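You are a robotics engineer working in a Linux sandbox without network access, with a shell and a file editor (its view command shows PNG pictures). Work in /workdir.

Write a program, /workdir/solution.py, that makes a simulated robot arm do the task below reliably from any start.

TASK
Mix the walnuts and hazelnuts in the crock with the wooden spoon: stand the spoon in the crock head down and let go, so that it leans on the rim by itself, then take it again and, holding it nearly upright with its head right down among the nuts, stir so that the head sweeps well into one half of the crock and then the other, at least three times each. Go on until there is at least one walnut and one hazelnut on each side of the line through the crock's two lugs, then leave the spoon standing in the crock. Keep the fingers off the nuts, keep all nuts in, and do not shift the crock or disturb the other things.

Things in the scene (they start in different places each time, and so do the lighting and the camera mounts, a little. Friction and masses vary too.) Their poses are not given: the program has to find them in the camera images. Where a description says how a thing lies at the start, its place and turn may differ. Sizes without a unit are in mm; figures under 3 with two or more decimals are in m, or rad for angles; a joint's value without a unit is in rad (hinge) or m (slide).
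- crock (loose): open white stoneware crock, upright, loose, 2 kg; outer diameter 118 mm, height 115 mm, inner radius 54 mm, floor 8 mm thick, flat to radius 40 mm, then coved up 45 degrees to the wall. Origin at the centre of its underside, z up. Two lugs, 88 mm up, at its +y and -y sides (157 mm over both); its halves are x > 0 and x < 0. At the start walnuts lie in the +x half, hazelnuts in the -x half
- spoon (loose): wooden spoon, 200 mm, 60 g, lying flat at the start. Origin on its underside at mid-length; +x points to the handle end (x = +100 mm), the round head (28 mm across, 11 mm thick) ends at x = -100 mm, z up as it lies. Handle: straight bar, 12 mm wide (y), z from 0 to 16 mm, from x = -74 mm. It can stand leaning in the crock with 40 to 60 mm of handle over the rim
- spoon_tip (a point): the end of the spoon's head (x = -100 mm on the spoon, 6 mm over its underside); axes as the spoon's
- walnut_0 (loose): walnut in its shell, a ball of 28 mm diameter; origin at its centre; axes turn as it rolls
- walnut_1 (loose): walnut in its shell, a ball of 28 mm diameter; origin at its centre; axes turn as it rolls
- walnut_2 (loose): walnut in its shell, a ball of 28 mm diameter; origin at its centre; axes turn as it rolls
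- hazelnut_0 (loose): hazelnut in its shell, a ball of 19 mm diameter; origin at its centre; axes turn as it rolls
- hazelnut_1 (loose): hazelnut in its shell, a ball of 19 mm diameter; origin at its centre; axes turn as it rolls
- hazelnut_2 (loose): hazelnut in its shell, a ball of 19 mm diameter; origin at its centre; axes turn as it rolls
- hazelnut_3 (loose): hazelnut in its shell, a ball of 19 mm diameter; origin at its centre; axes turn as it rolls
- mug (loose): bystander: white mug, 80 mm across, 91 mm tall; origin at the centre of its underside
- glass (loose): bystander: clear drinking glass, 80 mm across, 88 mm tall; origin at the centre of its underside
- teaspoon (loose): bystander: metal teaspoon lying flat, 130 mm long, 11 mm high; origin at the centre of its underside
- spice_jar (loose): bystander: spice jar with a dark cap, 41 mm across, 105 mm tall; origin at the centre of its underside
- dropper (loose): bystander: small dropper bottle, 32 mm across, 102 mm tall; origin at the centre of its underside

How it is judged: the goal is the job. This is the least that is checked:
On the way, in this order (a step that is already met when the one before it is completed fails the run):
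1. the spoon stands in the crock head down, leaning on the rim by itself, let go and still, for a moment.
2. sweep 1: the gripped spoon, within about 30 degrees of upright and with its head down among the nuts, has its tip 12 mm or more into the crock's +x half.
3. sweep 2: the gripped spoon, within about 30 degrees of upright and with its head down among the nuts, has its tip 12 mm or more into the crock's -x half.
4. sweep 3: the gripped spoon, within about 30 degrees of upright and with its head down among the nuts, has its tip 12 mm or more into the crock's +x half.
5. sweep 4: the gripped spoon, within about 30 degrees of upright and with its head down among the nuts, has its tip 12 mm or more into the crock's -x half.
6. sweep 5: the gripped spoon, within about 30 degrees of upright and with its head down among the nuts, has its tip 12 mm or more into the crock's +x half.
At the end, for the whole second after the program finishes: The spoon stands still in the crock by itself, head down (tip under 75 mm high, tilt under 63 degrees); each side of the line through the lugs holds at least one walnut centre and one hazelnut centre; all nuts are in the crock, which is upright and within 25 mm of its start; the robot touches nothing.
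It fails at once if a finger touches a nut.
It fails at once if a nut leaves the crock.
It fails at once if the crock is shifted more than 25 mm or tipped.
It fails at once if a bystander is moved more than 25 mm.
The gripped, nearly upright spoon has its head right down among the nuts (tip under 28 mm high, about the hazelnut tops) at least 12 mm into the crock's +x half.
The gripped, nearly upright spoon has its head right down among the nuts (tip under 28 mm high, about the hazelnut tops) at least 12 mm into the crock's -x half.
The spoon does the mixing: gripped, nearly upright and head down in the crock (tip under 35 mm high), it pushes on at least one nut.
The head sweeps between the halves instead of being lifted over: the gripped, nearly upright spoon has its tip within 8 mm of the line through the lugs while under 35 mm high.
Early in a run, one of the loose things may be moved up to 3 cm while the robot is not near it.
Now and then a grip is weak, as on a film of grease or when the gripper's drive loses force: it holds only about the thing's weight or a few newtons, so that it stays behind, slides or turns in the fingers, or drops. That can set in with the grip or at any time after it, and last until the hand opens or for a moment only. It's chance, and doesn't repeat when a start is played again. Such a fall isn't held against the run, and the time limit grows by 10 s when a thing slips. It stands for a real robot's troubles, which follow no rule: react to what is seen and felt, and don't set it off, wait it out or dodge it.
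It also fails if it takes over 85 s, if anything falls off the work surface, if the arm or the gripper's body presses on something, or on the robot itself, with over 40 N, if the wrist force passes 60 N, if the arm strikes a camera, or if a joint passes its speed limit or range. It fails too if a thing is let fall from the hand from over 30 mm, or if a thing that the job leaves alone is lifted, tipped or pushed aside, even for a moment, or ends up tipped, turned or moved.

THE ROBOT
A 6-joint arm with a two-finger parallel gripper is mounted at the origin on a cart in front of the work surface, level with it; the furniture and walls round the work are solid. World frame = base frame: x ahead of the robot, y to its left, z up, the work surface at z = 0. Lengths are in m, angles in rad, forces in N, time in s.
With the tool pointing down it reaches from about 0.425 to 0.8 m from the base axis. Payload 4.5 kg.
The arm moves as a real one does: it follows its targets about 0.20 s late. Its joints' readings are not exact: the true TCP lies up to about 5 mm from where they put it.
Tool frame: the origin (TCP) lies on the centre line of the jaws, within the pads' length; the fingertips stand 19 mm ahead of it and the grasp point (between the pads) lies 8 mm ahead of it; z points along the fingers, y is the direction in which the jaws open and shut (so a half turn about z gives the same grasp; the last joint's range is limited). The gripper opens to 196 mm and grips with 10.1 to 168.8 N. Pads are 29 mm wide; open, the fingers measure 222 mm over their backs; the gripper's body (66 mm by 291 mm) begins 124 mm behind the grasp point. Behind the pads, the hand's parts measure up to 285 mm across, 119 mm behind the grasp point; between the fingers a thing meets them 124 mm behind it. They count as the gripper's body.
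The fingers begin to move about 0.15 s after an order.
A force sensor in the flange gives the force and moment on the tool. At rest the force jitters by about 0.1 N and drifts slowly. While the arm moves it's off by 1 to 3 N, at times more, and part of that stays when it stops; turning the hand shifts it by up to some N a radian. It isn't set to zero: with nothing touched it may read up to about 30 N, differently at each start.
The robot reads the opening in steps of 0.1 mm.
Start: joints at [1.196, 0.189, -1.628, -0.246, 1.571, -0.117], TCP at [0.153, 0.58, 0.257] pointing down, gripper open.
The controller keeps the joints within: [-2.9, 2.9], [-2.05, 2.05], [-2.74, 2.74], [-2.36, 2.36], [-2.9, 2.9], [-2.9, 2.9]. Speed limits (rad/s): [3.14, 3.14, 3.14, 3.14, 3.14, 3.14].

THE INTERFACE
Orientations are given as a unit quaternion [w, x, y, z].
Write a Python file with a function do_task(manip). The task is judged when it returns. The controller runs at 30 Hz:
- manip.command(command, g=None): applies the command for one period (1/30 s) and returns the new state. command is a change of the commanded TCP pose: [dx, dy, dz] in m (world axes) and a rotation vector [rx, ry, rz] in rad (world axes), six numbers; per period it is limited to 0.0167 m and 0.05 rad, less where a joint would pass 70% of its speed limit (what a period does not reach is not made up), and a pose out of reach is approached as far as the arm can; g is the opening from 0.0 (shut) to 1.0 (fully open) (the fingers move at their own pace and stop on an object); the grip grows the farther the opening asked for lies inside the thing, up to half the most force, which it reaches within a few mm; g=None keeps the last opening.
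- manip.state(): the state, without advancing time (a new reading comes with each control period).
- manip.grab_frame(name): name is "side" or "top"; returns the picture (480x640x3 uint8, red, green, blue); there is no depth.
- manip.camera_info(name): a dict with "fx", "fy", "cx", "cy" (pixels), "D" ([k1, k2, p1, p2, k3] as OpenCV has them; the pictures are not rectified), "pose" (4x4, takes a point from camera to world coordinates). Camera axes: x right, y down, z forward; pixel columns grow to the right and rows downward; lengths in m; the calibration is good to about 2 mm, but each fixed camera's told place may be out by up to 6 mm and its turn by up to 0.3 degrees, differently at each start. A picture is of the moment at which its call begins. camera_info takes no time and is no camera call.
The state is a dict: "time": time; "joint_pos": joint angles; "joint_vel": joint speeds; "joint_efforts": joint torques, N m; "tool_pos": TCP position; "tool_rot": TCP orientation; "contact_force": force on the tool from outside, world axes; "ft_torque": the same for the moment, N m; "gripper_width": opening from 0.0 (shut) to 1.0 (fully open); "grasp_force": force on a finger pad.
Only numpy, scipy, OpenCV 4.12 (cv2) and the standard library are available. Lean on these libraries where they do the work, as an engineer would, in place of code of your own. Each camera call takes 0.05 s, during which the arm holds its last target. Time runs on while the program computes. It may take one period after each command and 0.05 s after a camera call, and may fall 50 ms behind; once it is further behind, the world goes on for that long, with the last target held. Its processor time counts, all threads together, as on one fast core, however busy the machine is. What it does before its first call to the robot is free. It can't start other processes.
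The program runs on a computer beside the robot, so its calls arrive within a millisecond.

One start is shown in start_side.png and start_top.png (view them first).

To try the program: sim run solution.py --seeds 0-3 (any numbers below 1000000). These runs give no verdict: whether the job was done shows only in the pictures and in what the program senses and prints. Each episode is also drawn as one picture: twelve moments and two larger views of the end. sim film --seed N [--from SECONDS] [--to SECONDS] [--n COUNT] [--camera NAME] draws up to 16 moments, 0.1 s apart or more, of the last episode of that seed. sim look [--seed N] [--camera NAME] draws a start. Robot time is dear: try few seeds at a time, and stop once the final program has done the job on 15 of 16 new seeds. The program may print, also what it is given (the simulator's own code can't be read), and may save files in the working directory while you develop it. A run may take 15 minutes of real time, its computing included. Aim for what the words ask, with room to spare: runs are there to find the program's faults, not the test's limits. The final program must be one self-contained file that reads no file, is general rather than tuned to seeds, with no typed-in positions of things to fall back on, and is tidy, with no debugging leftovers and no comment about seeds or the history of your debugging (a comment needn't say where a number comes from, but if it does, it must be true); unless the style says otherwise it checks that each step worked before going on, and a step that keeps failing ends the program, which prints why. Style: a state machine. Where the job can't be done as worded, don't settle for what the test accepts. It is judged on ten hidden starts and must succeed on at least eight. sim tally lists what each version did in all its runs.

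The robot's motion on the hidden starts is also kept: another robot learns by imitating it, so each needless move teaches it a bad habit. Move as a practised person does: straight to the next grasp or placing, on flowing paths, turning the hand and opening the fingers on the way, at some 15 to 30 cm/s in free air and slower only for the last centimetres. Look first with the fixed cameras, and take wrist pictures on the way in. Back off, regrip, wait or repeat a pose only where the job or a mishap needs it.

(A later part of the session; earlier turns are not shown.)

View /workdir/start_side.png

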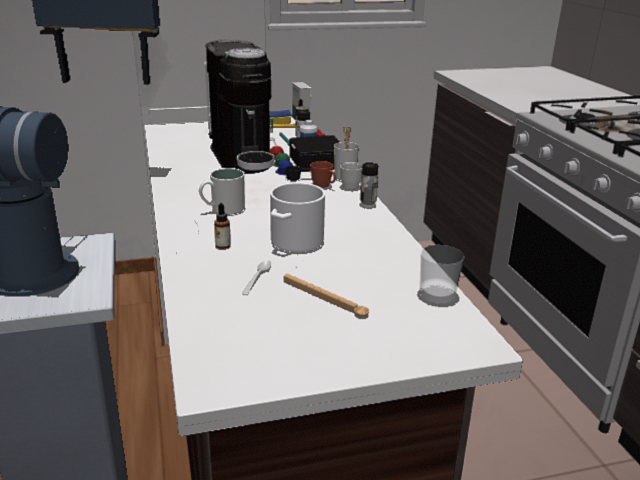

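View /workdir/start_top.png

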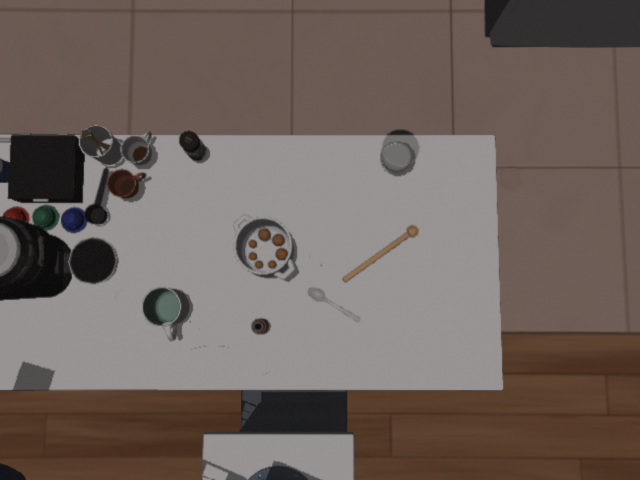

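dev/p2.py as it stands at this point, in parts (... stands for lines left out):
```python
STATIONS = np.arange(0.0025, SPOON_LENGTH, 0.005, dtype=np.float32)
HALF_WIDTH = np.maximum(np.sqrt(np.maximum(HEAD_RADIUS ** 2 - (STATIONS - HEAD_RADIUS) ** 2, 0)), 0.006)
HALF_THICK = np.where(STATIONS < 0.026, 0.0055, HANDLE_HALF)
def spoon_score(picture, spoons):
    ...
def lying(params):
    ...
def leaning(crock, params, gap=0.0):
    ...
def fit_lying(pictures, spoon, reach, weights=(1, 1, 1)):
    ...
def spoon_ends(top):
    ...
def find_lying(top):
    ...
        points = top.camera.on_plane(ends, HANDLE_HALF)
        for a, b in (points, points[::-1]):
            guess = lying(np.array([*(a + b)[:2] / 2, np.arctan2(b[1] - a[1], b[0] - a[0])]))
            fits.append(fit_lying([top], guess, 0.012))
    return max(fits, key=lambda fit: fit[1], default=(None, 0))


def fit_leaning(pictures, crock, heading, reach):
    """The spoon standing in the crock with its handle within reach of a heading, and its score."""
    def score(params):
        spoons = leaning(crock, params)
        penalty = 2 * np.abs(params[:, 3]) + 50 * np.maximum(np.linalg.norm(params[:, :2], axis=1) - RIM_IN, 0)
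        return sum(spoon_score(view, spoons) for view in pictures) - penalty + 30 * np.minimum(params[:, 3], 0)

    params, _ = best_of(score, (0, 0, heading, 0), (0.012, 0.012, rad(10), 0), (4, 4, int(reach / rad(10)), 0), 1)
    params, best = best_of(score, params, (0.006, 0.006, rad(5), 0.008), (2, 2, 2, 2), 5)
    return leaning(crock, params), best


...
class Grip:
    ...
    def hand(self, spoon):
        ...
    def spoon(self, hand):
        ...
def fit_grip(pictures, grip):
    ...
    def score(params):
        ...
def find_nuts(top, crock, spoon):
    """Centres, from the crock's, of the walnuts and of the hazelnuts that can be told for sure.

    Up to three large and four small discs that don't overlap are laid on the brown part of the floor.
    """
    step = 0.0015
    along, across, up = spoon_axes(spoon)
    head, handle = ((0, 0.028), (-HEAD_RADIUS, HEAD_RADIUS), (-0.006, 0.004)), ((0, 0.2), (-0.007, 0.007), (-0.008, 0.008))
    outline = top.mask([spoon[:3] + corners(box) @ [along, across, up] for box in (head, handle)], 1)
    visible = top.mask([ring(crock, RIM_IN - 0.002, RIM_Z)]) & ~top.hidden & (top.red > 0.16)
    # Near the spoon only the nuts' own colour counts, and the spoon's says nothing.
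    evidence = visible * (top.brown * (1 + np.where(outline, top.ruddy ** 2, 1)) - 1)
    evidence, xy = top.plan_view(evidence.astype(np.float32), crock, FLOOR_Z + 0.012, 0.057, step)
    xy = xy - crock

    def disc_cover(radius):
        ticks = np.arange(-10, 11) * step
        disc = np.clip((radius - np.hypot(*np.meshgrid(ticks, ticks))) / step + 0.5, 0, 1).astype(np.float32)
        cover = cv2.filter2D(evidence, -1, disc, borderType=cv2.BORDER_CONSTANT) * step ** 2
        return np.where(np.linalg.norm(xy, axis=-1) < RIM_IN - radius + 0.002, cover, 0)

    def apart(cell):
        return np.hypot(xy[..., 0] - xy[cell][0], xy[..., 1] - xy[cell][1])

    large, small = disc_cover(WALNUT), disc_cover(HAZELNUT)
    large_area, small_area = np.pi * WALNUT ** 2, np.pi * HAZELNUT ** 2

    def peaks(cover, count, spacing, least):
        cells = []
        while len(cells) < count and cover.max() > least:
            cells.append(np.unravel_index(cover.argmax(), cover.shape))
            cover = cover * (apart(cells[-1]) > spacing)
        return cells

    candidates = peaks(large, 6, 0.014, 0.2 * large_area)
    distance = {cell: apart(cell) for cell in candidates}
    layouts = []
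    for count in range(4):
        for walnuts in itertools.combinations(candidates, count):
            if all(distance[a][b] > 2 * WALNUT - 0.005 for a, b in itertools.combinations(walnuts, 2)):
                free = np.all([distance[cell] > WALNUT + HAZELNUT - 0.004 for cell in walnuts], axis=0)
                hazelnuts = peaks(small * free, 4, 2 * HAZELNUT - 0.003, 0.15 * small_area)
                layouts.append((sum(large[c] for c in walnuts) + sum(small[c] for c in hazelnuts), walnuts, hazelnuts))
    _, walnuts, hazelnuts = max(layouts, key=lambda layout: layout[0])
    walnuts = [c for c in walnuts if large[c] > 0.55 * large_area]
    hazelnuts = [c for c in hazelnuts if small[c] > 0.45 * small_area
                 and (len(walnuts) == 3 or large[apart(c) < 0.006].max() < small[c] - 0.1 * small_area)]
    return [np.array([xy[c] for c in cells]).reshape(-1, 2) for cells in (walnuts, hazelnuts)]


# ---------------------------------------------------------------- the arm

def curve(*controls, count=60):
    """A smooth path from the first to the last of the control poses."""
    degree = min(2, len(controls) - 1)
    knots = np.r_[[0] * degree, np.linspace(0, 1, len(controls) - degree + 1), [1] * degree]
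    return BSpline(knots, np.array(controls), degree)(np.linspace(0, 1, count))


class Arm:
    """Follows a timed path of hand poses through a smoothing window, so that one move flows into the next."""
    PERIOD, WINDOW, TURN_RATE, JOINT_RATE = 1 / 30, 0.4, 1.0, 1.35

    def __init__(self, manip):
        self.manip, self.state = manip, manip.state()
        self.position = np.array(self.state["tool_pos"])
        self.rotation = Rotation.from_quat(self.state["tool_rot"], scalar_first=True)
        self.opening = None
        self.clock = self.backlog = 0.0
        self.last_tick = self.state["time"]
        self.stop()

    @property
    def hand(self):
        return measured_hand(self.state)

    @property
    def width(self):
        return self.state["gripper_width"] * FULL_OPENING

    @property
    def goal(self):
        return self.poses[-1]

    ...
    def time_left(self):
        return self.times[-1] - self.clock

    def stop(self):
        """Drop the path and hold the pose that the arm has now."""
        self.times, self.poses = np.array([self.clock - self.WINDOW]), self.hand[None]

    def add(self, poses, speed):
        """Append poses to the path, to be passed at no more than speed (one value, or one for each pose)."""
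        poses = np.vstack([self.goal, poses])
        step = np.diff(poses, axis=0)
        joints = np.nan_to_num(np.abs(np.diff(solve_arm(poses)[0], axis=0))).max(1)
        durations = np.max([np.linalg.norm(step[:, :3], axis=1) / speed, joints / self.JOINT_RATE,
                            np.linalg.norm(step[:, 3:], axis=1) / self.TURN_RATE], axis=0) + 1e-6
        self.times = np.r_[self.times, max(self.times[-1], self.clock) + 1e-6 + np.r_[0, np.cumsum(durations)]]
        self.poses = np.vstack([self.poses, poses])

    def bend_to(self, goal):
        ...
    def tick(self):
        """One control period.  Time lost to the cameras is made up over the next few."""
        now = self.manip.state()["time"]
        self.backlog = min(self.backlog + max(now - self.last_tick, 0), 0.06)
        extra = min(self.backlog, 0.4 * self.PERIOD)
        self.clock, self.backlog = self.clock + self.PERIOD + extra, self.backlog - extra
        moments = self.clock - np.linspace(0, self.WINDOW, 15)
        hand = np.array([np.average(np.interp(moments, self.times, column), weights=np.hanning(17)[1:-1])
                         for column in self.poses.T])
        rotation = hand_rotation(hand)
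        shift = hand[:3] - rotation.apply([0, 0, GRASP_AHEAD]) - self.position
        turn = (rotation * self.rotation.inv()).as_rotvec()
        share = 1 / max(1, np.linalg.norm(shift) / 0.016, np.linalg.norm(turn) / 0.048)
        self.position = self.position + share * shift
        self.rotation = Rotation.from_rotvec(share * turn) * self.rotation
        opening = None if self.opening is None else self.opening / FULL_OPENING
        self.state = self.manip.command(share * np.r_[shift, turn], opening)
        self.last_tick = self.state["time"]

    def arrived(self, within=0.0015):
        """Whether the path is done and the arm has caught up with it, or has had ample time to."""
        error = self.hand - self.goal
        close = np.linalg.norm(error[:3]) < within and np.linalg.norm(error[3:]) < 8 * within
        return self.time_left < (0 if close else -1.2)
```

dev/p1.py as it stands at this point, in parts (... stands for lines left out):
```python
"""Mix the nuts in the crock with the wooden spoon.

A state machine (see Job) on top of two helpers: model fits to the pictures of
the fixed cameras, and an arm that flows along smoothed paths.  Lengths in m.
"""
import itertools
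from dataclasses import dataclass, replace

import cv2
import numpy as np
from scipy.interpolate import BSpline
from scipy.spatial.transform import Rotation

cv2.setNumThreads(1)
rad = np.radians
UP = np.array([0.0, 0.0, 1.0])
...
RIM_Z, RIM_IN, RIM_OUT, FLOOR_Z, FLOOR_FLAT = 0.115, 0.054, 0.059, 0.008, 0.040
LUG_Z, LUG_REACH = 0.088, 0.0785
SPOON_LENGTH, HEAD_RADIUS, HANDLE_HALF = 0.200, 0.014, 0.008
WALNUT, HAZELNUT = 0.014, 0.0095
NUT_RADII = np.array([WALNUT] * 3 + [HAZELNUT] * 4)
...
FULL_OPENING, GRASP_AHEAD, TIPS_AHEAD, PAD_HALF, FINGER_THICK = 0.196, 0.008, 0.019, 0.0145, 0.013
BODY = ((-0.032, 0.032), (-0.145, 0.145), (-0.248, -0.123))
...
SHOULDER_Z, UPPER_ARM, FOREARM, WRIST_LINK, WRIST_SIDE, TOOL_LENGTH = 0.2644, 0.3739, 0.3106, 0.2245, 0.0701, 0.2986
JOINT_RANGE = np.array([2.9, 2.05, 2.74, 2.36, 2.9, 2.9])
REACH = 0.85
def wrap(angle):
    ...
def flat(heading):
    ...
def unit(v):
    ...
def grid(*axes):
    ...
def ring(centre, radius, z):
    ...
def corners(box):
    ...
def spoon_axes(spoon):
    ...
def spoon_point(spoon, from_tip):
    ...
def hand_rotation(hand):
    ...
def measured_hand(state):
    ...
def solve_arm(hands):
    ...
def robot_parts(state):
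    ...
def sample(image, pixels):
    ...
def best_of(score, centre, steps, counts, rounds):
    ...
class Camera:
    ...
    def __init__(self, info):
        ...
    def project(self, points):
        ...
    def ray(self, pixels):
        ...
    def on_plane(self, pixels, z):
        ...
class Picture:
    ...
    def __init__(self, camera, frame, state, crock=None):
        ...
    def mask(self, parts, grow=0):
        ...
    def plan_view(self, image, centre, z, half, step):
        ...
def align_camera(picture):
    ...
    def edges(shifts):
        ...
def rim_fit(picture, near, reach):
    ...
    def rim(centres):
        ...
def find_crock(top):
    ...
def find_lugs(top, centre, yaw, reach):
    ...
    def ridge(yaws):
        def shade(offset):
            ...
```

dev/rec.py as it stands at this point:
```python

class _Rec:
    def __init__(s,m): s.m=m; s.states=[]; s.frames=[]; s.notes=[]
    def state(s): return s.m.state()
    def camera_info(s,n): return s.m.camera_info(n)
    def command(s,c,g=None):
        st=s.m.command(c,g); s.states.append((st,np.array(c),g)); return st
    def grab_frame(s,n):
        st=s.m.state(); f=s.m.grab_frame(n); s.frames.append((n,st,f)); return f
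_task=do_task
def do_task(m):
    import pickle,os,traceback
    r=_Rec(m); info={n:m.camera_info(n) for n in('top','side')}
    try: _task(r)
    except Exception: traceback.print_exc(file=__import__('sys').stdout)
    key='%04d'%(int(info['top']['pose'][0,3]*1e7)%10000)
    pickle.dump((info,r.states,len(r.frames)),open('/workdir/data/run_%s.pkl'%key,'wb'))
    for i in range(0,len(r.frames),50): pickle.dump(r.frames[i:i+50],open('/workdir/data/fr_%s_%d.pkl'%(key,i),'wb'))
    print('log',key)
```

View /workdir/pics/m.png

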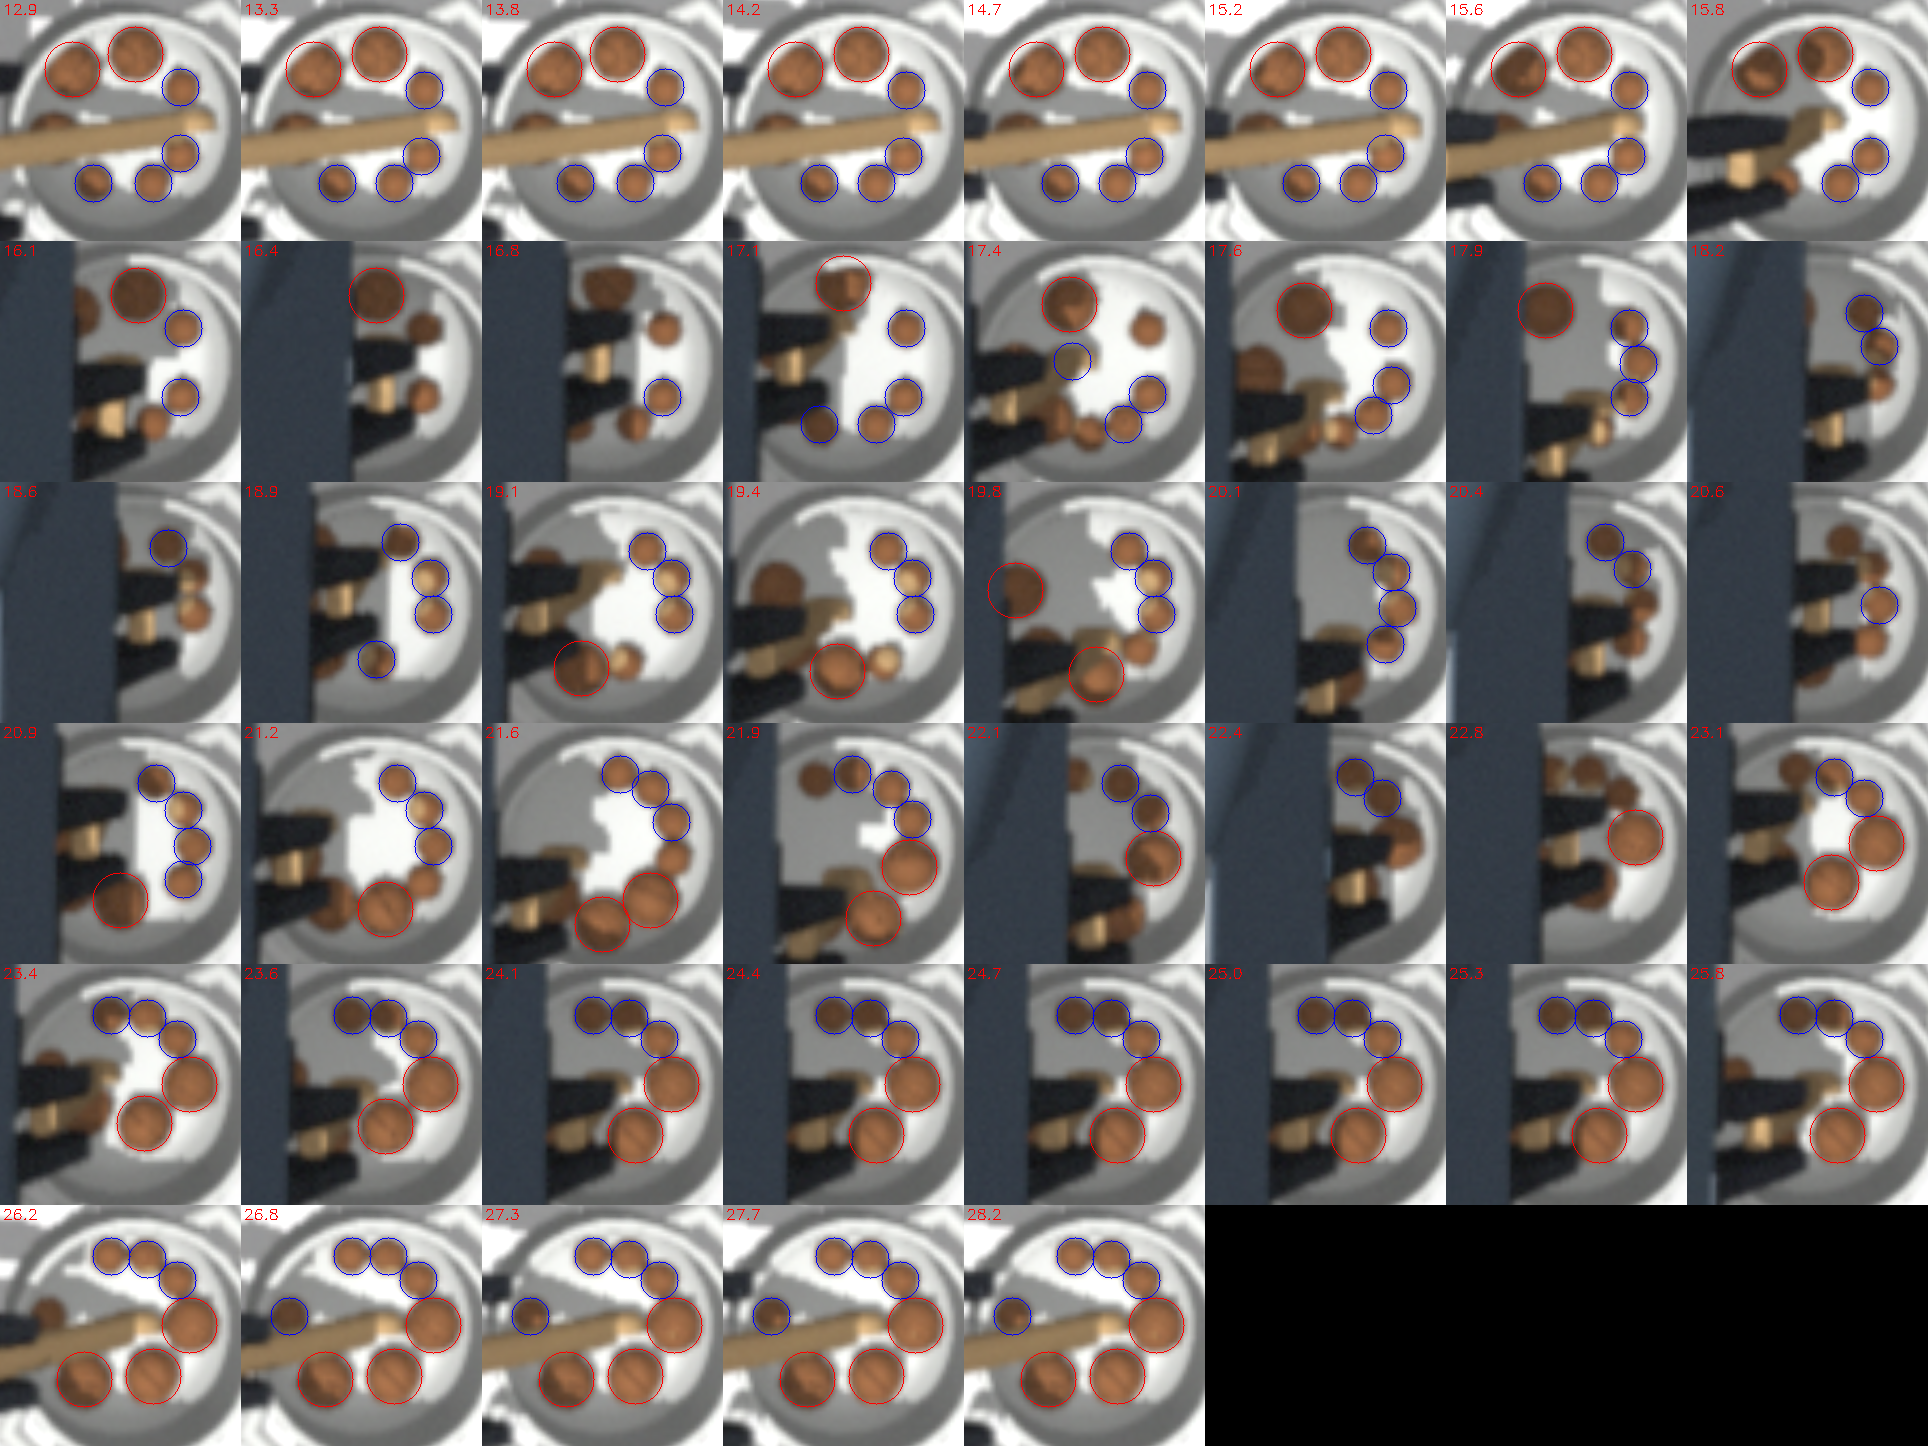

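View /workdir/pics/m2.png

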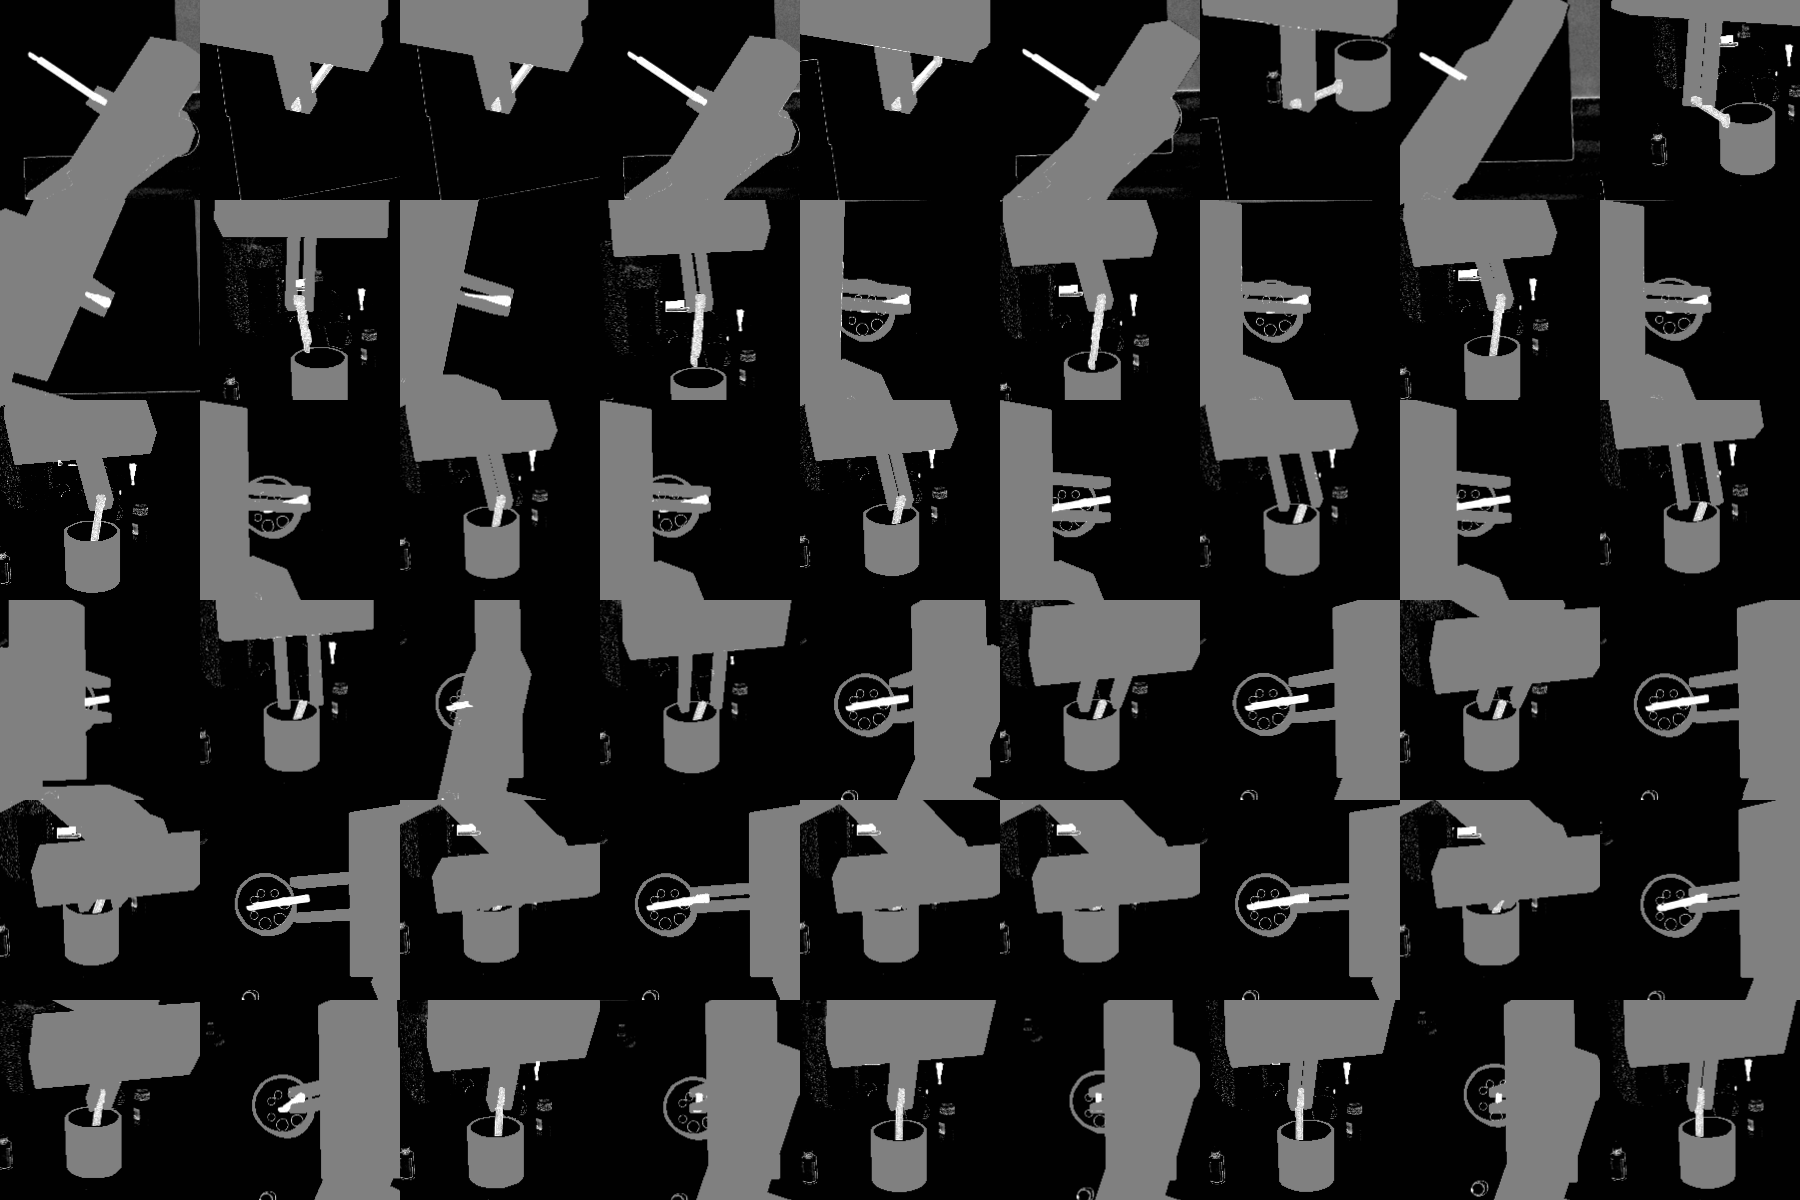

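```bash
cd /workdir; python3 - <<'E'
p2=open('dev/p2.py').read()
def rep(s,a,b):
    assert s.count(a)==1,a
    return s.replace(a,b)
i=p2.index("    _, walnuts, hazelnuts = max(layouts");j=p2.index("# ---------------------------------------------------------------- the arm")
p2=p2[:i]+'''    layouts.sort(key=lambda layout: -layout[0])
    rivals = [layout for layout in layouts if layout[0] > layouts[0][0] - 0.2 * small_area]

    def sure(kind, cover, least):
        """The best layout's nuts of one kind that show well and that its close rivals have too."""
        return np.array([xy[cell] for cell in layouts[0][kind] if cover[cell] > least and all(
            any(np.linalg.norm(xy[cell] - xy[other]) < 0.007 for other in rival[kind]) for rival in rivals
        )]).reshape(-1, 2)

    return sure(1, large, 0.45 * large_area), sure(2, small, 0.4 * small_area)


'''+p2[j:]
p2=rep(p2,"peaks(large, 6, 0.014, 0.2 * large_area)","peaks(large, 7, 0.014, 0.15 * large_area)")
p2=rep(p2,'''def fit_leaning(''','''def find_propped(top, side):
    """The spoon at any slope: its ends are on the top camera's rays, and the side camera gives their heights."""
    def score(spoons):
        return spoon_score(top, spoons) + spoon_score(side, spoons)

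    heights, fits = grid(*[np.arange(HANDLE_HALF, 0.2, 0.008)] * 2), []
    for ends in spoon_ends(top):
        for a, b in (ends, ends[::-1]):
            tips = top.camera.on_plane(np.tile(a, (len(heights), 1)), heights[:, :1])
            span = top.camera.on_plane(np.tile(b, (len(heights), 1)), heights[:, 1:]) - tips
            spoons = np.c_[tips, np.arctan2(span[:, 1], span[:, 0]), np.arcsin(unit(span)[:, 2])]
            spoons = spoons[np.abs(np.linalg.norm(span, axis=1) - SPOON_LENGTH) < 0.015]
            if len(spoons):
                fits.append(best_of(score, spoons[score(spoons).argmax()], [0.004] * 3 + [rad(2)] * 2, [1] * 5, 3))
    return max(fits, key=lambda fit: fit[1], default=(None, 0))


def fit_leaning(''')
p2=rep(p2,'''    def add(self, poses, speed):''','''    def cut(self):
        """Drop the rest of the path; the arm runs out gently."""
        here = [np.interp(self.clock, self.times, column) for column in self.poses.T]
        past = self.times < self.clock
        self.times, self.poses = np.r_[self.times[past], self.clock], np.vstack([self.poses[past], here])

    def add(self, poses, speed):''')
p2=rep(p2,'''        self.last_tick = self.state["time"]
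        self.stop()
''','''        self.last_tick = self.state["time"]
        self.forces = deque([self.state["contact_force"]], maxlen=24)
        self.stop()
''')
p2=rep(p2,'''        self.last_tick = self.state["time"]

    def arrived''','''        self.last_tick = self.state["time"]
        self.forces.append(self.state["contact_force"])

    def bumped(self, limit):
        """Whether the force has just risen by limit; the sensor's offset and drift drop out."""
        forces = np.array(self.forces)
        return np.linalg.norm(forces[-2:].mean(0) - np.median(forces, axis=0)) > limit

    def arrived''')
p2=rep(p2,'''    @property
    def goal(self):''','''    @property
    def time(self):
        return self.state["time"]

    @property
    def goal(self):''')
open('dev/p2.py','w').write(p2)
p1=open('dev/p1.py').read()
p1=rep(p1,"import itertools\n","import itertools\nfrom collections import Counter, deque\n")
open('dev/p1.py','w').write(p1)
E
cat > dev/p3.py <<'E'


def awkwardness(hands):
    """Zero for a path that the arm follows with ease; grows near joint limits and for a low or cramped wrist."""
    joints, _, joint4 = solve_arm(hands)
    if np.isnan(joints).any():
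        return np.inf
    lean = np.abs(hands[:, 4])
    body_z = hands[:, 2] + 0.119 * np.cos(lean) - 0.033 * np.sin(lean)
    return (100 * max(0, (np.abs(joints) - JOINT_RANGE).max() + 0.1)
            + 10 * max(0, 0.45 - np.abs(joints[:, 2]).min())
            + 50 * max(0, 0.19 - np.linalg.norm(joint4[:, :2], axis=1).min())
            + 500 * max(0, RIM_Z + 0.075 - joint4[:, 2].min())
            + 1000 * max(0, RIM_Z + 0.008 - body_z.min()))


# ---------------------------------------------------------------- the job

FREE_SPEED, CLEAR_Z = 0.28, 0.135       # in free air; fingertips or spoon above CLEAR_Z pass over everything
GRASP_ALONG = 0.174                     # on the part of the handle that stands out over the rim
LOWEST_GRASP = 0.0165                   # leaves the fingertips just over the work surface
PICK_OPENING, CROCK_OPENING = 0.036, 0.056
# With the handle to the robot's right and the hand leaning further that way,
# the top camera sees into the crock and the side camera sees the handle.
LEAN_HEADING, STIR_ANGLE = rad(-90), rad(112)
LEAN_TIP = 0.020                        # the tip is set down this far beyond the crock's centre
STIR_RADIUS, STIR_Z, STIR_TILT, STIR_SPEED = 0.026, 0.015, rad(12), 0.10
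SWEEP_DEPTH, SWEEPS = 0.018, 6
MOST_TRIES, STIR_UNTIL, TIME_LIMIT = 6, 74.0, 83.0


class Failure(Exception):
    pass


class Job:
    """The state machine: each state is a method that returns the next one.

    look -> pick -> carry -> set_down -> let_go -> retake -> stir -> set_down -> let_go -> done

    A slip or a bump leads to put_back, back_off or search, and from there into the same chain.
    """

    def __init__(self, manip):
        self.manip, self.arm = manip, Arm(manip)
        self.cameras = {name: Camera(manip.camera_info(name)) for name in ("top", "side")}
        self.turns, self.ticks = itertools.cycle(self.cameras), 0
        self.pictures = deque(maxlen=4)
        self.latest = {}        # camera name -> newest picture
        self.rims = {}          # camera name -> time and pixel at which it last saw the rim's centre
        self.lug_yaw = None
        self.spoon = None       # its pose when it isn't held
        self.grip = None
        self.gripped_at = 0.0
        self.stood = False      # it has stood in the crock by itself
        self.sweeps = 0         # into one half and the other, in turn
        self.mixed = False
        self.tries = Counter()

    def run(self):
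        state = self.look
        while state:
            name = state.__name__
            print(f"{self.arm.time:5.1f} s  {name}")
            self.tries[name] += 1
            if self.tries[name] > MOST_TRIES * (2 if name in ("stir", "set_down") else 1):
                raise Failure(f"the step '{name}' keeps failing")
            state = state()

    # ---- sensing

    @property
    def crock(self):
        """Its centre as the top camera saw it, unless the side camera has since seen it elsewhere."""
        if not self.rims:
            return None
        seen = {name: self.cameras[name].on_plane(pixel, RIM_Z)[:2] for name, (_, pixel) in self.rims.items()}
        newer = "side" in seen and self.rims["side"][0] > self.rims["top"][0] and self.cameras["side"].aligned
        return seen["side" if newer and np.linalg.norm(seen["side"] - seen["top"]) > 0.014 else "top"]

    @property
    def held(self):
        return self.grip.spoon(self.arm.hand)

    def snap(self, name):
        """Take a picture, and keep the camera's alignment and the crock's place up to date with it."""
        camera, state, crock = self.cameras[name], self.manip.state(), self.crock
        picture = Picture(camera, self.manip.grab_frame(name), state, crock)
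        if crock is not None:
            if picture.hand[1] < crock[1] + 0.1:        # the errors differ from place to place
                align_camera(picture)
            centre, quality = rim_fit(picture, crock, 0.02 if self.stood else 0.046)
            if quality > 0.45:
                self.rims[name] = picture.time, camera.project(np.r_[centre, RIM_Z])
        self.latest[name] = picture
        self.pictures.append(picture)
        return picture

    def step(self, every=5):
        """One control period.  Every few the cameras take a picture in turn, which is returned."""
        if self.arm.time > TIME_LIMIT:
            raise Failure("out of time")
        self.arm.tick()
        self.ticks += 1
        if self.ticks < every:
            return None
        self.ticks = 0
        return self.snap(next(self.turns))

    def wait(self, seconds):
        until = self.arm.time + seconds
        while self.arm.time < until:
            self.step()

    def finish_move(self, within=0.0015):
        while not self.arm.arrived(within):
            self.step()

    def close_on(self, spoon, grip):
        """Shut the fingers; true if they hold the handle firmly."""
        arm = self.arm
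        arm.opening, deadline, firm = 0.0, arm.time + 1.0, 0
        while firm < 3 and arm.time < deadline:
            self.step()
            firm = firm + 1 if arm.state["grasp_force"] > 45 else 0
        along, _, up = spoon_axes(spoon)
        offset = arm.hand[:3] - spoon[:3]
        self.grip, self.gripped_at = replace(grip, along=offset @ along, above=offset @ up), arm.time
        return firm == 3 and 0.009 < arm.width < 0.021

    def open_to(self, opening):
        self.arm.opening, deadline = opening, self.arm.time + 1.0
        while self.arm.width < opening - 0.008 and self.arm.time < deadline:
            self.step()

    def grip_trouble(self, picture):
        """'lost', 'slipped' (the grip is brought up to date), 'weak' or None."""
        if self.arm.width < 0.006:
            return "lost"
        views = [view for view in self.pictures if view.time >= self.gripped_at]
        slipped = fit_grip(views, self.grip) if picture and len(views) > 1 else None
        if slipped:
            self.grip, self.gripped_at = slipped, self.arm.time
            return "slipped"
        return "weak" if self.arm.state["grasp_force"] < 35 else None

    def nuts_seen(self, top, spoon, margin):
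        """The (kind, side) pairs that a picture shows at least margin from the line through the lugs."""
        return {(kind, np.sign(x)) for kind, nuts in enumerate(find_nuts(top, self.crock, spoon))
                for x in nuts @ flat(self.lug_yaw)[:2] if abs(x) > margin}

    def watch_standing(self, since, follow):
        """Finish the move while watching the spoon; true once it is seen to stand still in the crock.

        With a grip to follow, the move is bent to end with the open fingers round the handle.
        """
        arm, fits, deadline = self.arm, [], self.arm.time + max(self.arm.time_left, 0) + 3.0
        while arm.time < deadline:
            picture = self.step(4)
            if picture and picture is self.latest["top"] and picture.time > since:
                floor = picture.camera.project(ring(self.crock, 0.03, FLOOR_Z))
                if sample(picture.mask(picture.parts), floor).mean() < 0.2:
                    views = [view for view in self.pictures if view.time > since][-2:]
                    spoon, _ = fit_leaning(views, self.crock, self.spoon[3], rad(40))
                    if spoon_score(picture, spoon[None])[0] < 0.2:
                        return False
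                    self.spoon = spoon
                    fits.append((picture.time, spoon_point(spoon, GRASP_ALONG)))
                    if follow:
                        if abs(spoon[3] - follow.spoon(arm.goal)[3]) > rad(35):
                            return False
                        if np.abs((follow.hand(spoon) - arm.goal) / [1, 1, 1, 15, 15]).max() > 0.002:
                            arm.bend_to(follow.hand(spoon))
            steady = [t for t, place in fits if np.linalg.norm(place - fits[-1][1]) < 0.004]
            if arm.arrived(0.002) and steady and steady[-1] - steady[0] > 0.6:
                return True
        return False

    # ---- planning

    def lean_pose(self, heading):
        """The spoon a hair short of resting on the floor and the rim."""
        return leaning(self.crock, np.r_[-LEAN_TIP * flat(heading)[:2], heading, 0.002], gap=0.002)

    def stir_poses(self, angles, radii, heading):
        """The tip goes round the floor; the hand rocks one way and slides the other, clear of the rim."""
        out, aside = radii * np.cos(angles), radii * np.sin(angles)
        tips = np.r_[self.crock, STIR_Z] + np.outer(out, flat(heading)) + np.outer(aside, flat(heading + np.pi / 2))
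        return np.c_[tips, np.full(len(tips), heading), np.arccos(np.sin(STIR_TILT) - out / GRASP_ALONG)]

    def reach_path(self, goal):
        """Hand poses from here, round the robot's base and over everything, to just above goal."""
        start, height = self.arm.goal, max(goal[2] + 0.05, CLEAR_Z)
        over, low = np.r_[goal[:2], height + 0.1, goal[3:]], np.r_[goal[:2], height, goal[3:]]
        if np.linalg.norm((start - goal)[:2]) < 0.04 and np.abs(start - goal)[3:].max() < rad(20):
            return curve(start, np.r_[goal[:2], max(min(start[2], height), goal[2] + 0.03), goal[3:]])
        via = (start + over) / 2
        spread = np.arccos(min(1, unit(start[:2]) @ unit(goal[:2])))
        via[:2] = unit(via[:2]) * max(np.linalg.norm(via[:2]), 0.49 / np.cos(spread / 4))
        via[2] = max(via[2], over[2])
        return curve(start, via, over, low)

    def carry_path(self, spoon, heading, elevation):
        """Spoon poses up over everything, across, and down to the crock's mouth, steepening on the way."""
        height = CLEAR_Z + 0.03
        over = np.r_[self.crock, height, heading, elevation]
        mouth = np.r_[self.crock, RIM_Z - 0.01, heading, elevation]
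        if spoon[2] < RIM_Z and np.linalg.norm(spoon[:2] - self.crock) < RIM_IN:      # in the crock already
            upright = np.r_[self.crock, spoon[2] + 0.012, spoon[3], max(spoon[4], rad(72))]
            return np.vstack([curve(spoon, upright), curve(upright, np.r_[upright[:3], heading, upright[4]])])
        if spoon[2] > height - 0.02:
            return curve(spoon, over, mouth)
        top = np.r_[spoon[:2], height, spoon[3], max(spoon[4], elevation / 2)]
        return curve(spoon, spoon + [0, 0, 0.35 * (height - spoon[2]), 0, 0], top, over, mouth)

    def choose_grip(self, spoon, leans):
        """The grip, of those with the given leans of the hand, that suits the arm from here to the crock.

        Also returns the spoon's pose with its heading wound the way it is best turned from.
        """
        above = max(0, LOWEST_GRASP - spoon_point(spoon, GRASP_ALONG)[2])
        options = []
        for turn in wrap(spoon[3] - LEAN_HEADING) + np.array([-2, 0, 2]) * np.pi:
            if abs(turn) < rad(230):
                start = np.r_[spoon[:3], LEAN_HEADING + turn, spoon[4]]
                path = np.vstack([self.carry_path(start, LEAN_HEADING, rad(66))[::6], self.lean_pose(LEAN_HEADING)])
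                for (rank, lean), half_turns in itertools.product(enumerate(leans), (0, 1)):
                    grip = Grip(GRASP_ALONG, above, spoon[4] + lean, half_turns)
                    hands = grip.hand(path)
                    cost = awkwardness(hands) + abs(turn) + 0.4 * abs(hands[0, 3] - self.arm.goal[3]) + 0.4 * rank
                    options.append((cost, grip, start))
        cost, grip, start = min(options, key=lambda option: option[0])
        if not np.isfinite(cost):
            raise Failure("the spoon is out of reach")
        return grip, start

    # ---- states

    def look(self):
        top = self.snap("top")
        crock = find_crock(top)
        self.spoon, score = find_lying(top)
        if crock is None or score < 0.5:
            print("the crock or the spoon is not to be seen")
            self.wait(0.3)
            return self.look
        self.rims["top"] = top.time, top.camera.project(np.r_[crock, RIM_Z])
        self.lug_yaw, _ = find_lugs(top, crock, 0, np.pi / 2)
        return self.pick

    def pick(self):
        """Go for the handle's end, following the spoon if it is moved meanwhile."""
        arm, overview, is_lying = self.arm, self.latest["top"], self.spoon[4] == 0
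        grip, self.spoon = self.choose_grip(self.spoon, rad([12, 5, -3, -12, 25, 40]))
        goal = grip.hand(self.spoon)
        arm.opening = PICK_OPENING if is_lying else 0.046
        arm.add(self.reach_path(goal), FREE_SPEED)
        descent = curve(arm.goal, goal)
        arm.add(descent, np.interp(descent[:, 2] - goal[2], [0.02, 0.11], [0.045, 0.2]))
        while not arm.arrived(0.002):
            picture = self.step(8 if arm.time_left > 2.2 else 4)
            if arm.hand[2] < goal[2] + 0.11 and arm.bumped(14):
                return self.back_off
            if picture and is_lying and arm.hand[2] > goal[2] + 0.025:
                top = self.latest["top"]
                line = top.camera.project(spoon_point(self.spoon, STATIONS[:, None]))
                if not sample(top.mask(top.parts, 15), line).any():
                    overview = top
                views = [overview, top, self.latest["side"]] if self.cameras["side"].aligned else [overview]
                spoon, score = fit_lying(views, self.spoon, 0.042, weights=(0.6, 0.5, 1))
                if score > 0.3:
                    self.spoon = spoon
                    arm.bend_to(grip.hand(spoon))
        return self.carry if self.close_on(self.spoon, grip) else self.back_off

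    def carry(self):
        """Take the spoon to the crock's mouth, watching that it stays as it was gripped."""
        arm, spoon = self.arm, self.grip.spoon(self.arm.goal)
        path = self.carry_path(spoon, LEAN_HEADING, max(spoon[4], rad(66)))
        arm.add(self.grip.hand(path), np.interp(path[:, 2], [0.01, 0.06], [0.14, FREE_SPEED]))
        while arm.time_left > 0.05:
            picture = self.step()
            trouble = self.grip_trouble(picture)
            if trouble == "lost":
                return self.search
            if trouble == "slipped" or (trouble and arm.hand[2] < 0.08):
                return self.steady
            if self.held[2] < CLEAR_Z and arm.bumped(16):
                arm.stop()
                return self.steady
            if picture and path[-1, 2] > 0.08:
                arm.bend_to(self.grip.hand(np.r_[self.crock, path[-1, 2:]]))
        return self.set_down

    def steady(self):
        """Stop, and see how the spoon sits in the fingers now."""
        self.arm.cut()
        deadline = self.arm.time + 2.0
        calm_from = self.arm.time + 0.7
        while self.arm.time < min(calm_from, deadline):
            trouble = self.grip_trouble(self.step(3))
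            if trouble == "lost":
                return self.search
            if trouble == "slipped":
                calm_from = self.arm.time + 0.6
        inside = np.linalg.norm(self.held[:2] - self.crock) < RIM_IN
        if inside and self.held[2] < RIM_Z:
            return self.set_down
        return self.put_back if self.arm.hand[2] < self.grip.along + 0.01 and not inside else self.carry

    def put_back(self):
        """Lay the spoon down where it was, for a fresh grip."""
        arm = self.arm
        place = spoon_point(self.spoon, GRASP_ALONG)
        path = curve(arm.goal, np.r_[place[:2], max(place[2], LOWEST_GRASP) + 0.002, arm.goal[3],
                                     np.clip(arm.goal[4], -rad(12), rad(12))])
        arm.add(path, np.interp(path[:, 2] - path[-1, 2], [0.01, 0.08], [0.05, 0.15]))
        while not arm.arrived(0.003):
            self.step()
            if arm.bumped(18):
                arm.stop()
        return self.back_off

    def back_off(self):
        """Open, rise a little and find the spoon again close by."""
        arm = self.arm
        arm.stop()
        self.open_to(PICK_OPENING)
        arm.add(curve(arm.goal, arm.goal + [0, 0, 0.07, 0, 0]), 0.2)
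        self.finish_move(0.005)
        if self.spoon[4] == 0 and self.tries["back_off"] < 3:
            self.spoon, score = fit_lying(self.latest.values(), self.spoon, 0.042)
            if score > 0.4:
                return self.pick
        return self.search

    def set_down(self):
        """Lower the head between the nuts and lean the handle on the rim; after stirring, check the mix."""
        arm, spoon = self.arm, self.grip.spoon(self.arm.goal)
        lean = self.lean_pose(spoon[3] if self.sweeps else LEAN_HEADING)
        path = curve(spoon, np.r_[self.crock, lean[2] + 0.003, lean[3], max(spoon[4], rad(66))], lean)
        arm.add(self.grip.hand(path), np.interp(path[:, 2], [0.02, 0.07], [0.07 if spoon[2] > 0.03 else 0.12, 0.16]))
        firm = True
        while not arm.arrived(0.002):
            trouble = self.grip_trouble(self.step())
            if trouble == "lost":
                return self.search
            firm = firm and not trouble
            if trouble == "slipped" and arm.time_left > 0.3:
                return self.steady
            if arm.bumped(12):
                arm.stop()
                if self.held[2] > 0.025:        # on a nut: ease off and come down again
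                    arm.add(curve(arm.goal, arm.goal + [0, 0, 0.012, 0, 0]), 0.08)
                    return self.set_down
        self.spoon = self.held
        if self.sweeps >= SWEEPS and firm and arm.time < STIR_UNTIL:
            if len(self.nuts_seen(self.snap("top"), self.spoon, 0.005)) < 4:
                return self.stir
        return self.let_go

    def let_go(self):
        self.open_to(CROCK_OPENING)
        return self.withdraw if self.sweeps >= SWEEPS else self.retake

    def retake(self):
        """Swing the open hand round to the stirring grip while the spoon stands by itself, then take it."""
        arm = self.arm
        half_turns = round((arm.goal[3] - self.spoon[3]) / np.pi)
        grip = Grip(GRASP_ALONG - 0.002, 0.0, STIR_ANGLE, half_turns)
        arm.add(curve(arm.goal, grip.hand(self.spoon)), 0.15)
        if not self.watch_standing(arm.time + 0.3, grip):
            return self.search
        self.stood = True
        yaw, quality = find_lugs(self.latest["top"], self.crock, self.lug_yaw, rad(30))
        if quality > 0.2:
            self.lug_yaw = yaw
        return self.stir if self.close_on(self.spoon, grip) else self.let_go

    def stir(self):
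        """Go round the floor until each half has been swept three times and the nuts look mixed."""
        arm, spoon = self.arm, self.grip.spoon(self.arm.goal)
        angles = np.pi + np.linspace(0, 2 * np.pi, 48)[1:]
        radii = STIR_RADIUS * np.minimum(1, 0.4 + 0.4 * (angles - np.pi))
        path = self.stir_poses(angles, radii, LEAN_HEADING)
        arm.add(self.grip.hand(np.vstack([curve(spoon, np.r_[path[0, :2], max(spoon[2], STIR_Z) + 0.002, path[0, 3:]],
                                                path[0]), path])), STIR_SPEED)
        start, earlier, side, sightings = arm.time, self.sweeps, 0, deque()
        fresh = 0
        while True:
            if arm.time_left < 0.2:
                arm.add(self.grip.hand(self.stir_poses(angles, STIR_RADIUS, LEAN_HEADING)), STIR_SPEED)
            picture = self.step(4)
            trouble = self.grip_trouble(picture)
            if trouble:
                self.sweeps = earlier       # those made with a slipping spoon may have fallen short
                arm.cut()
                return self.search if trouble == "lost" else self.set_down
            if arm.time > start + 1 and arm.bumped(8):      # a nut is jammed: give way towards the middle
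                arm.stop()
                return self.stir
            tip = self.held
            depth = (tip[:2] - self.crock) @ flat(self.lug_yaw)[:2]
            if abs(depth) > SWEEP_DEPTH and np.sign(depth) != side and tip[2] < 0.021 and tip[4] > rad(66):
                side, fresh = np.sign(depth), fresh + 1
                if earlier < SWEEPS:
                    self.sweeps = fresh
            if picture is self.latest["top"]:
                sightings.append((picture.time, self.nuts_seen(picture, self.grip.spoon(picture.hand), 0.007)))
            if self.sweeps >= SWEEPS and fresh >= 2:
                recent = set().union(*(seen for time, seen in sightings if time > arm.time - 0.8))
                if len(recent) == 4 or fresh >= (3 if earlier >= SWEEPS else SWEEPS + 3) or arm.time > STIR_UNTIL:
                    arm.cut()
                    return self.set_down

    def withdraw(self):
        """Draw back from the handle, and check that the spoon stands and the nuts are mixed."""
        arm = self.arm
        arm.add(curve(arm.goal, arm.goal + np.r_[0.07 * spoon_axes(self.spoon)[0], 0, 0]), 0.2)
        if not self.watch_standing(arm.time, None):
            return self.search
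        self.mixed = len(self.nuts_seen(self.latest["top"], self.spoon, 0.003)) == 4
        if self.mixed:
            return None
        if arm.time > STIR_UNTIL - 4:
            raise Failure("the nuts are not seen to be mixed, and no time is left to stir them again")
        return self.retake if abs(self.spoon[3] - LEAN_HEADING) < rad(30) else self.pick

    def search(self):
        """Move out of the cameras' way and find the spoon, wherever it has got to."""
        arm = self.arm
        arm.cut()
        arm.opening = CROCK_OPENING
        self.wait(0.3)
        raised = np.r_[arm.goal[:2], max(arm.goal[2], 0.27), arm.goal[3:]]
        yaw = LEAN_HEADING + np.pi * np.clip(round((raised[3] - LEAN_HEADING) / np.pi), 0, 1)
        beside = np.r_[self.crock + 0.13 * flat(LEAN_HEADING)[:2], 0.25, yaw, rad(35) * np.cos(yaw - LEAN_HEADING)]
        aside = np.r_[0.52 * flat(np.arctan2(*self.crock[::-1]) + rad(32))[:2], 0.3, yaw, 0]
        for view in (beside, aside):
            arm.add(curve(arm.goal, raised, view) if view is beside else curve(arm.goal, view), FREE_SPEED)
            self.finish_move(0.005)
            top, side = self.snap("top"), self.snap("side")
            standing, score = fit_leaning([top, side], self.crock, LEAN_HEADING, np.pi)
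            if spoon_score(top, standing[None])[0] > 0.2 and score > 0.45:
                self.spoon = standing
                if self.sweeps >= SWEEPS and len(self.nuts_seen(top, standing, 0.003)) == 4:
                    return self.withdraw
                return self.retake if abs(standing[3] - LEAN_HEADING) < rad(30) else self.pick
            spoon, score = find_lying(top)
            if score > 0.7:
                spoon, score = fit_lying([top, side], spoon, 0.012)
            propped, propped_score = find_propped(top, side)
            if max(score, propped_score) > 0.7:
                self.spoon = propped if propped_score > score + 0.2 else spoon
                return self.pick
        print("the spoon is not to be seen")
        return self.search


def do_task(manip):
    try:
        Job(manip).run()
        print("done: the nuts are mixed and the spoon stands in the crock")
    except Failure as failure:
        print(f"stopped: {failure}")
E
cat > dev/dbg.py <<'E'

np.set_printoptions(precision=4,suppress=True,linewidth=170)
_L=[]
_step=Job.step
def _s(self,every=5):
    p=_step(self,every)
    if p: _L.append((p.time,self.grip and (self.grip.along,self.grip.above,float(self.grip.angle),self.grip.half_turns),self.spoon,self.crock,self.lug_yaw,self.sweeps,{n:c.place.copy() for n,c in self.cameras.items()}))
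    return p
Job.step=_s
_gt=Job.grip_trouble
def _g(self,p):
    old=self.grip;r=_gt(self,p)
    if r and r!=getattr(self,'_r',None) or r=='slipped': print('   trouble %.2f'%self.arm.time,r,'dangle %.0f dalong %.0f F %.0f'%(np.degrees(self.grip.angle-old.angle),1e3*(self.grip.along-old.along),self.arm.state['grasp_force']))
    self._r=r
    return r
Job.grip_trouble=_g
_b=Arm.bumped
def _bb(self,l):
    r=_b(self,l)
    if r: print('   bump %.2f'%self.time,l,self.hand)
    return r
Arm.bumped=_bb
_ns=Job.nuts_seen
def _n(self,top,spoon,margin):
    r=_ns(self,top,spoon,margin)
    if margin<.006: print('   nuts x',[np.sort(n@flat(self.lug_yaw)[:2]*1e3).round().tolist() for n in find_nuts(top,self.crock,spoon)],'sweeps',self.sweeps,'spoon',spoon-np.r_[self.crock,0,0,0])
    return r
Job.nuts_seen=_n
_c=Job.close_on
def _cc(self,spoon,grip):
    r=_c(self,spoon,grip);print('   close',r,'w %.1f'%(self.arm.width*1e3),'angle %.0f'%np.degrees(grip.angle),grip.half_turns,spoon-(np.r_[self.crock,0,0,0] if spoon[4] else 0),self.crock);return r
Job.close_on=_cc
E
sed -i 's/pickle.dump((info,r.states,len(r.frames))/pickle.dump(_L,open("\/workdir\/data\/dbg_%s.pkl"%key,"wb")); pickle.dump((info,r.states,len(r.frames))/' dev/rec.py
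cat dev/p1.py dev/p2.py dev/p3.py > solution.py; cat > mk.sh <<'E'
cat solution.py dev/dbg.py $1 dev/rec.py > dev/exp.py
E
sh mk.sh; sim run dev/exp.py --seeds 0-2
```

```text
seed 0: ran (84.52 s, 0.17 s of it while the program computed)
  peaks (forces smoothed over 0.04 s; joint_speed as a share of its limit): {'wrist_N': 32.32, 'joint_speed': 0.49}
  printed:
      0.0 s  look
      0.0 s  pick
       bump 4.85 14 [ 0.5945 -0.1665  0.0307  0.1747  0.2068]
      4.8 s  back_off
      5.7 s  pick
       close True w 11.5 angle 12 0 [ 0.4251 -0.2068  0.008   0.1712  0.    ] [ 0.6829 -0.0259]
      7.8 s  carry
       trouble 9.42 slipped dangle -99 dalong 5 F 84
      9.4 s  steady
       trouble 9.57 slipped dangle 98 dalong -10 F 84
     10.2 s  carry
    stopped: out of time
    log 7388
seed 1: ran (84.59 s, 0.23 s of it while the program computed)
  peaks (forces smoothed over 0.04 s; joint_speed as a share of its limit): {'wrist_N': 3.73, 'joint_speed': 0.3}
  printed:
      0.0 s  look
      0.0 s  pick
       close True w 11.5 angle 12 1 [ 0.4844 -0.1717  0.008  -2.1822  0.    ] [0.5528 0.0162]
      5.9 s  carry
    stopped: out of time
    log 5150
seed 2: ran (84.52 s, 0.15 s of it while the program computed)
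  peaks (forces smoothed over 0.04 s; joint_speed as a share of its limit): {'wrist_N': 3.73, 'joint_speed': 0.48}
  printed:
      0.0 s  look
      0.0 s  pick
       close True w 11.5 angle 12 0 [ 0.4547 -0.211   0.008  -0.3681  0.    ] [0.6689 0.0075]
      6.0 s  carry
    stopped: out of time
    log 7870
seed 0 drawn, picture: /workdir/pics/film_24_0.png
seed 1 drawn, picture: /workdir/pics/film_24_1.png
seed 2 drawn, picture: /workdir/pics/film_24_2.png
3 run
```

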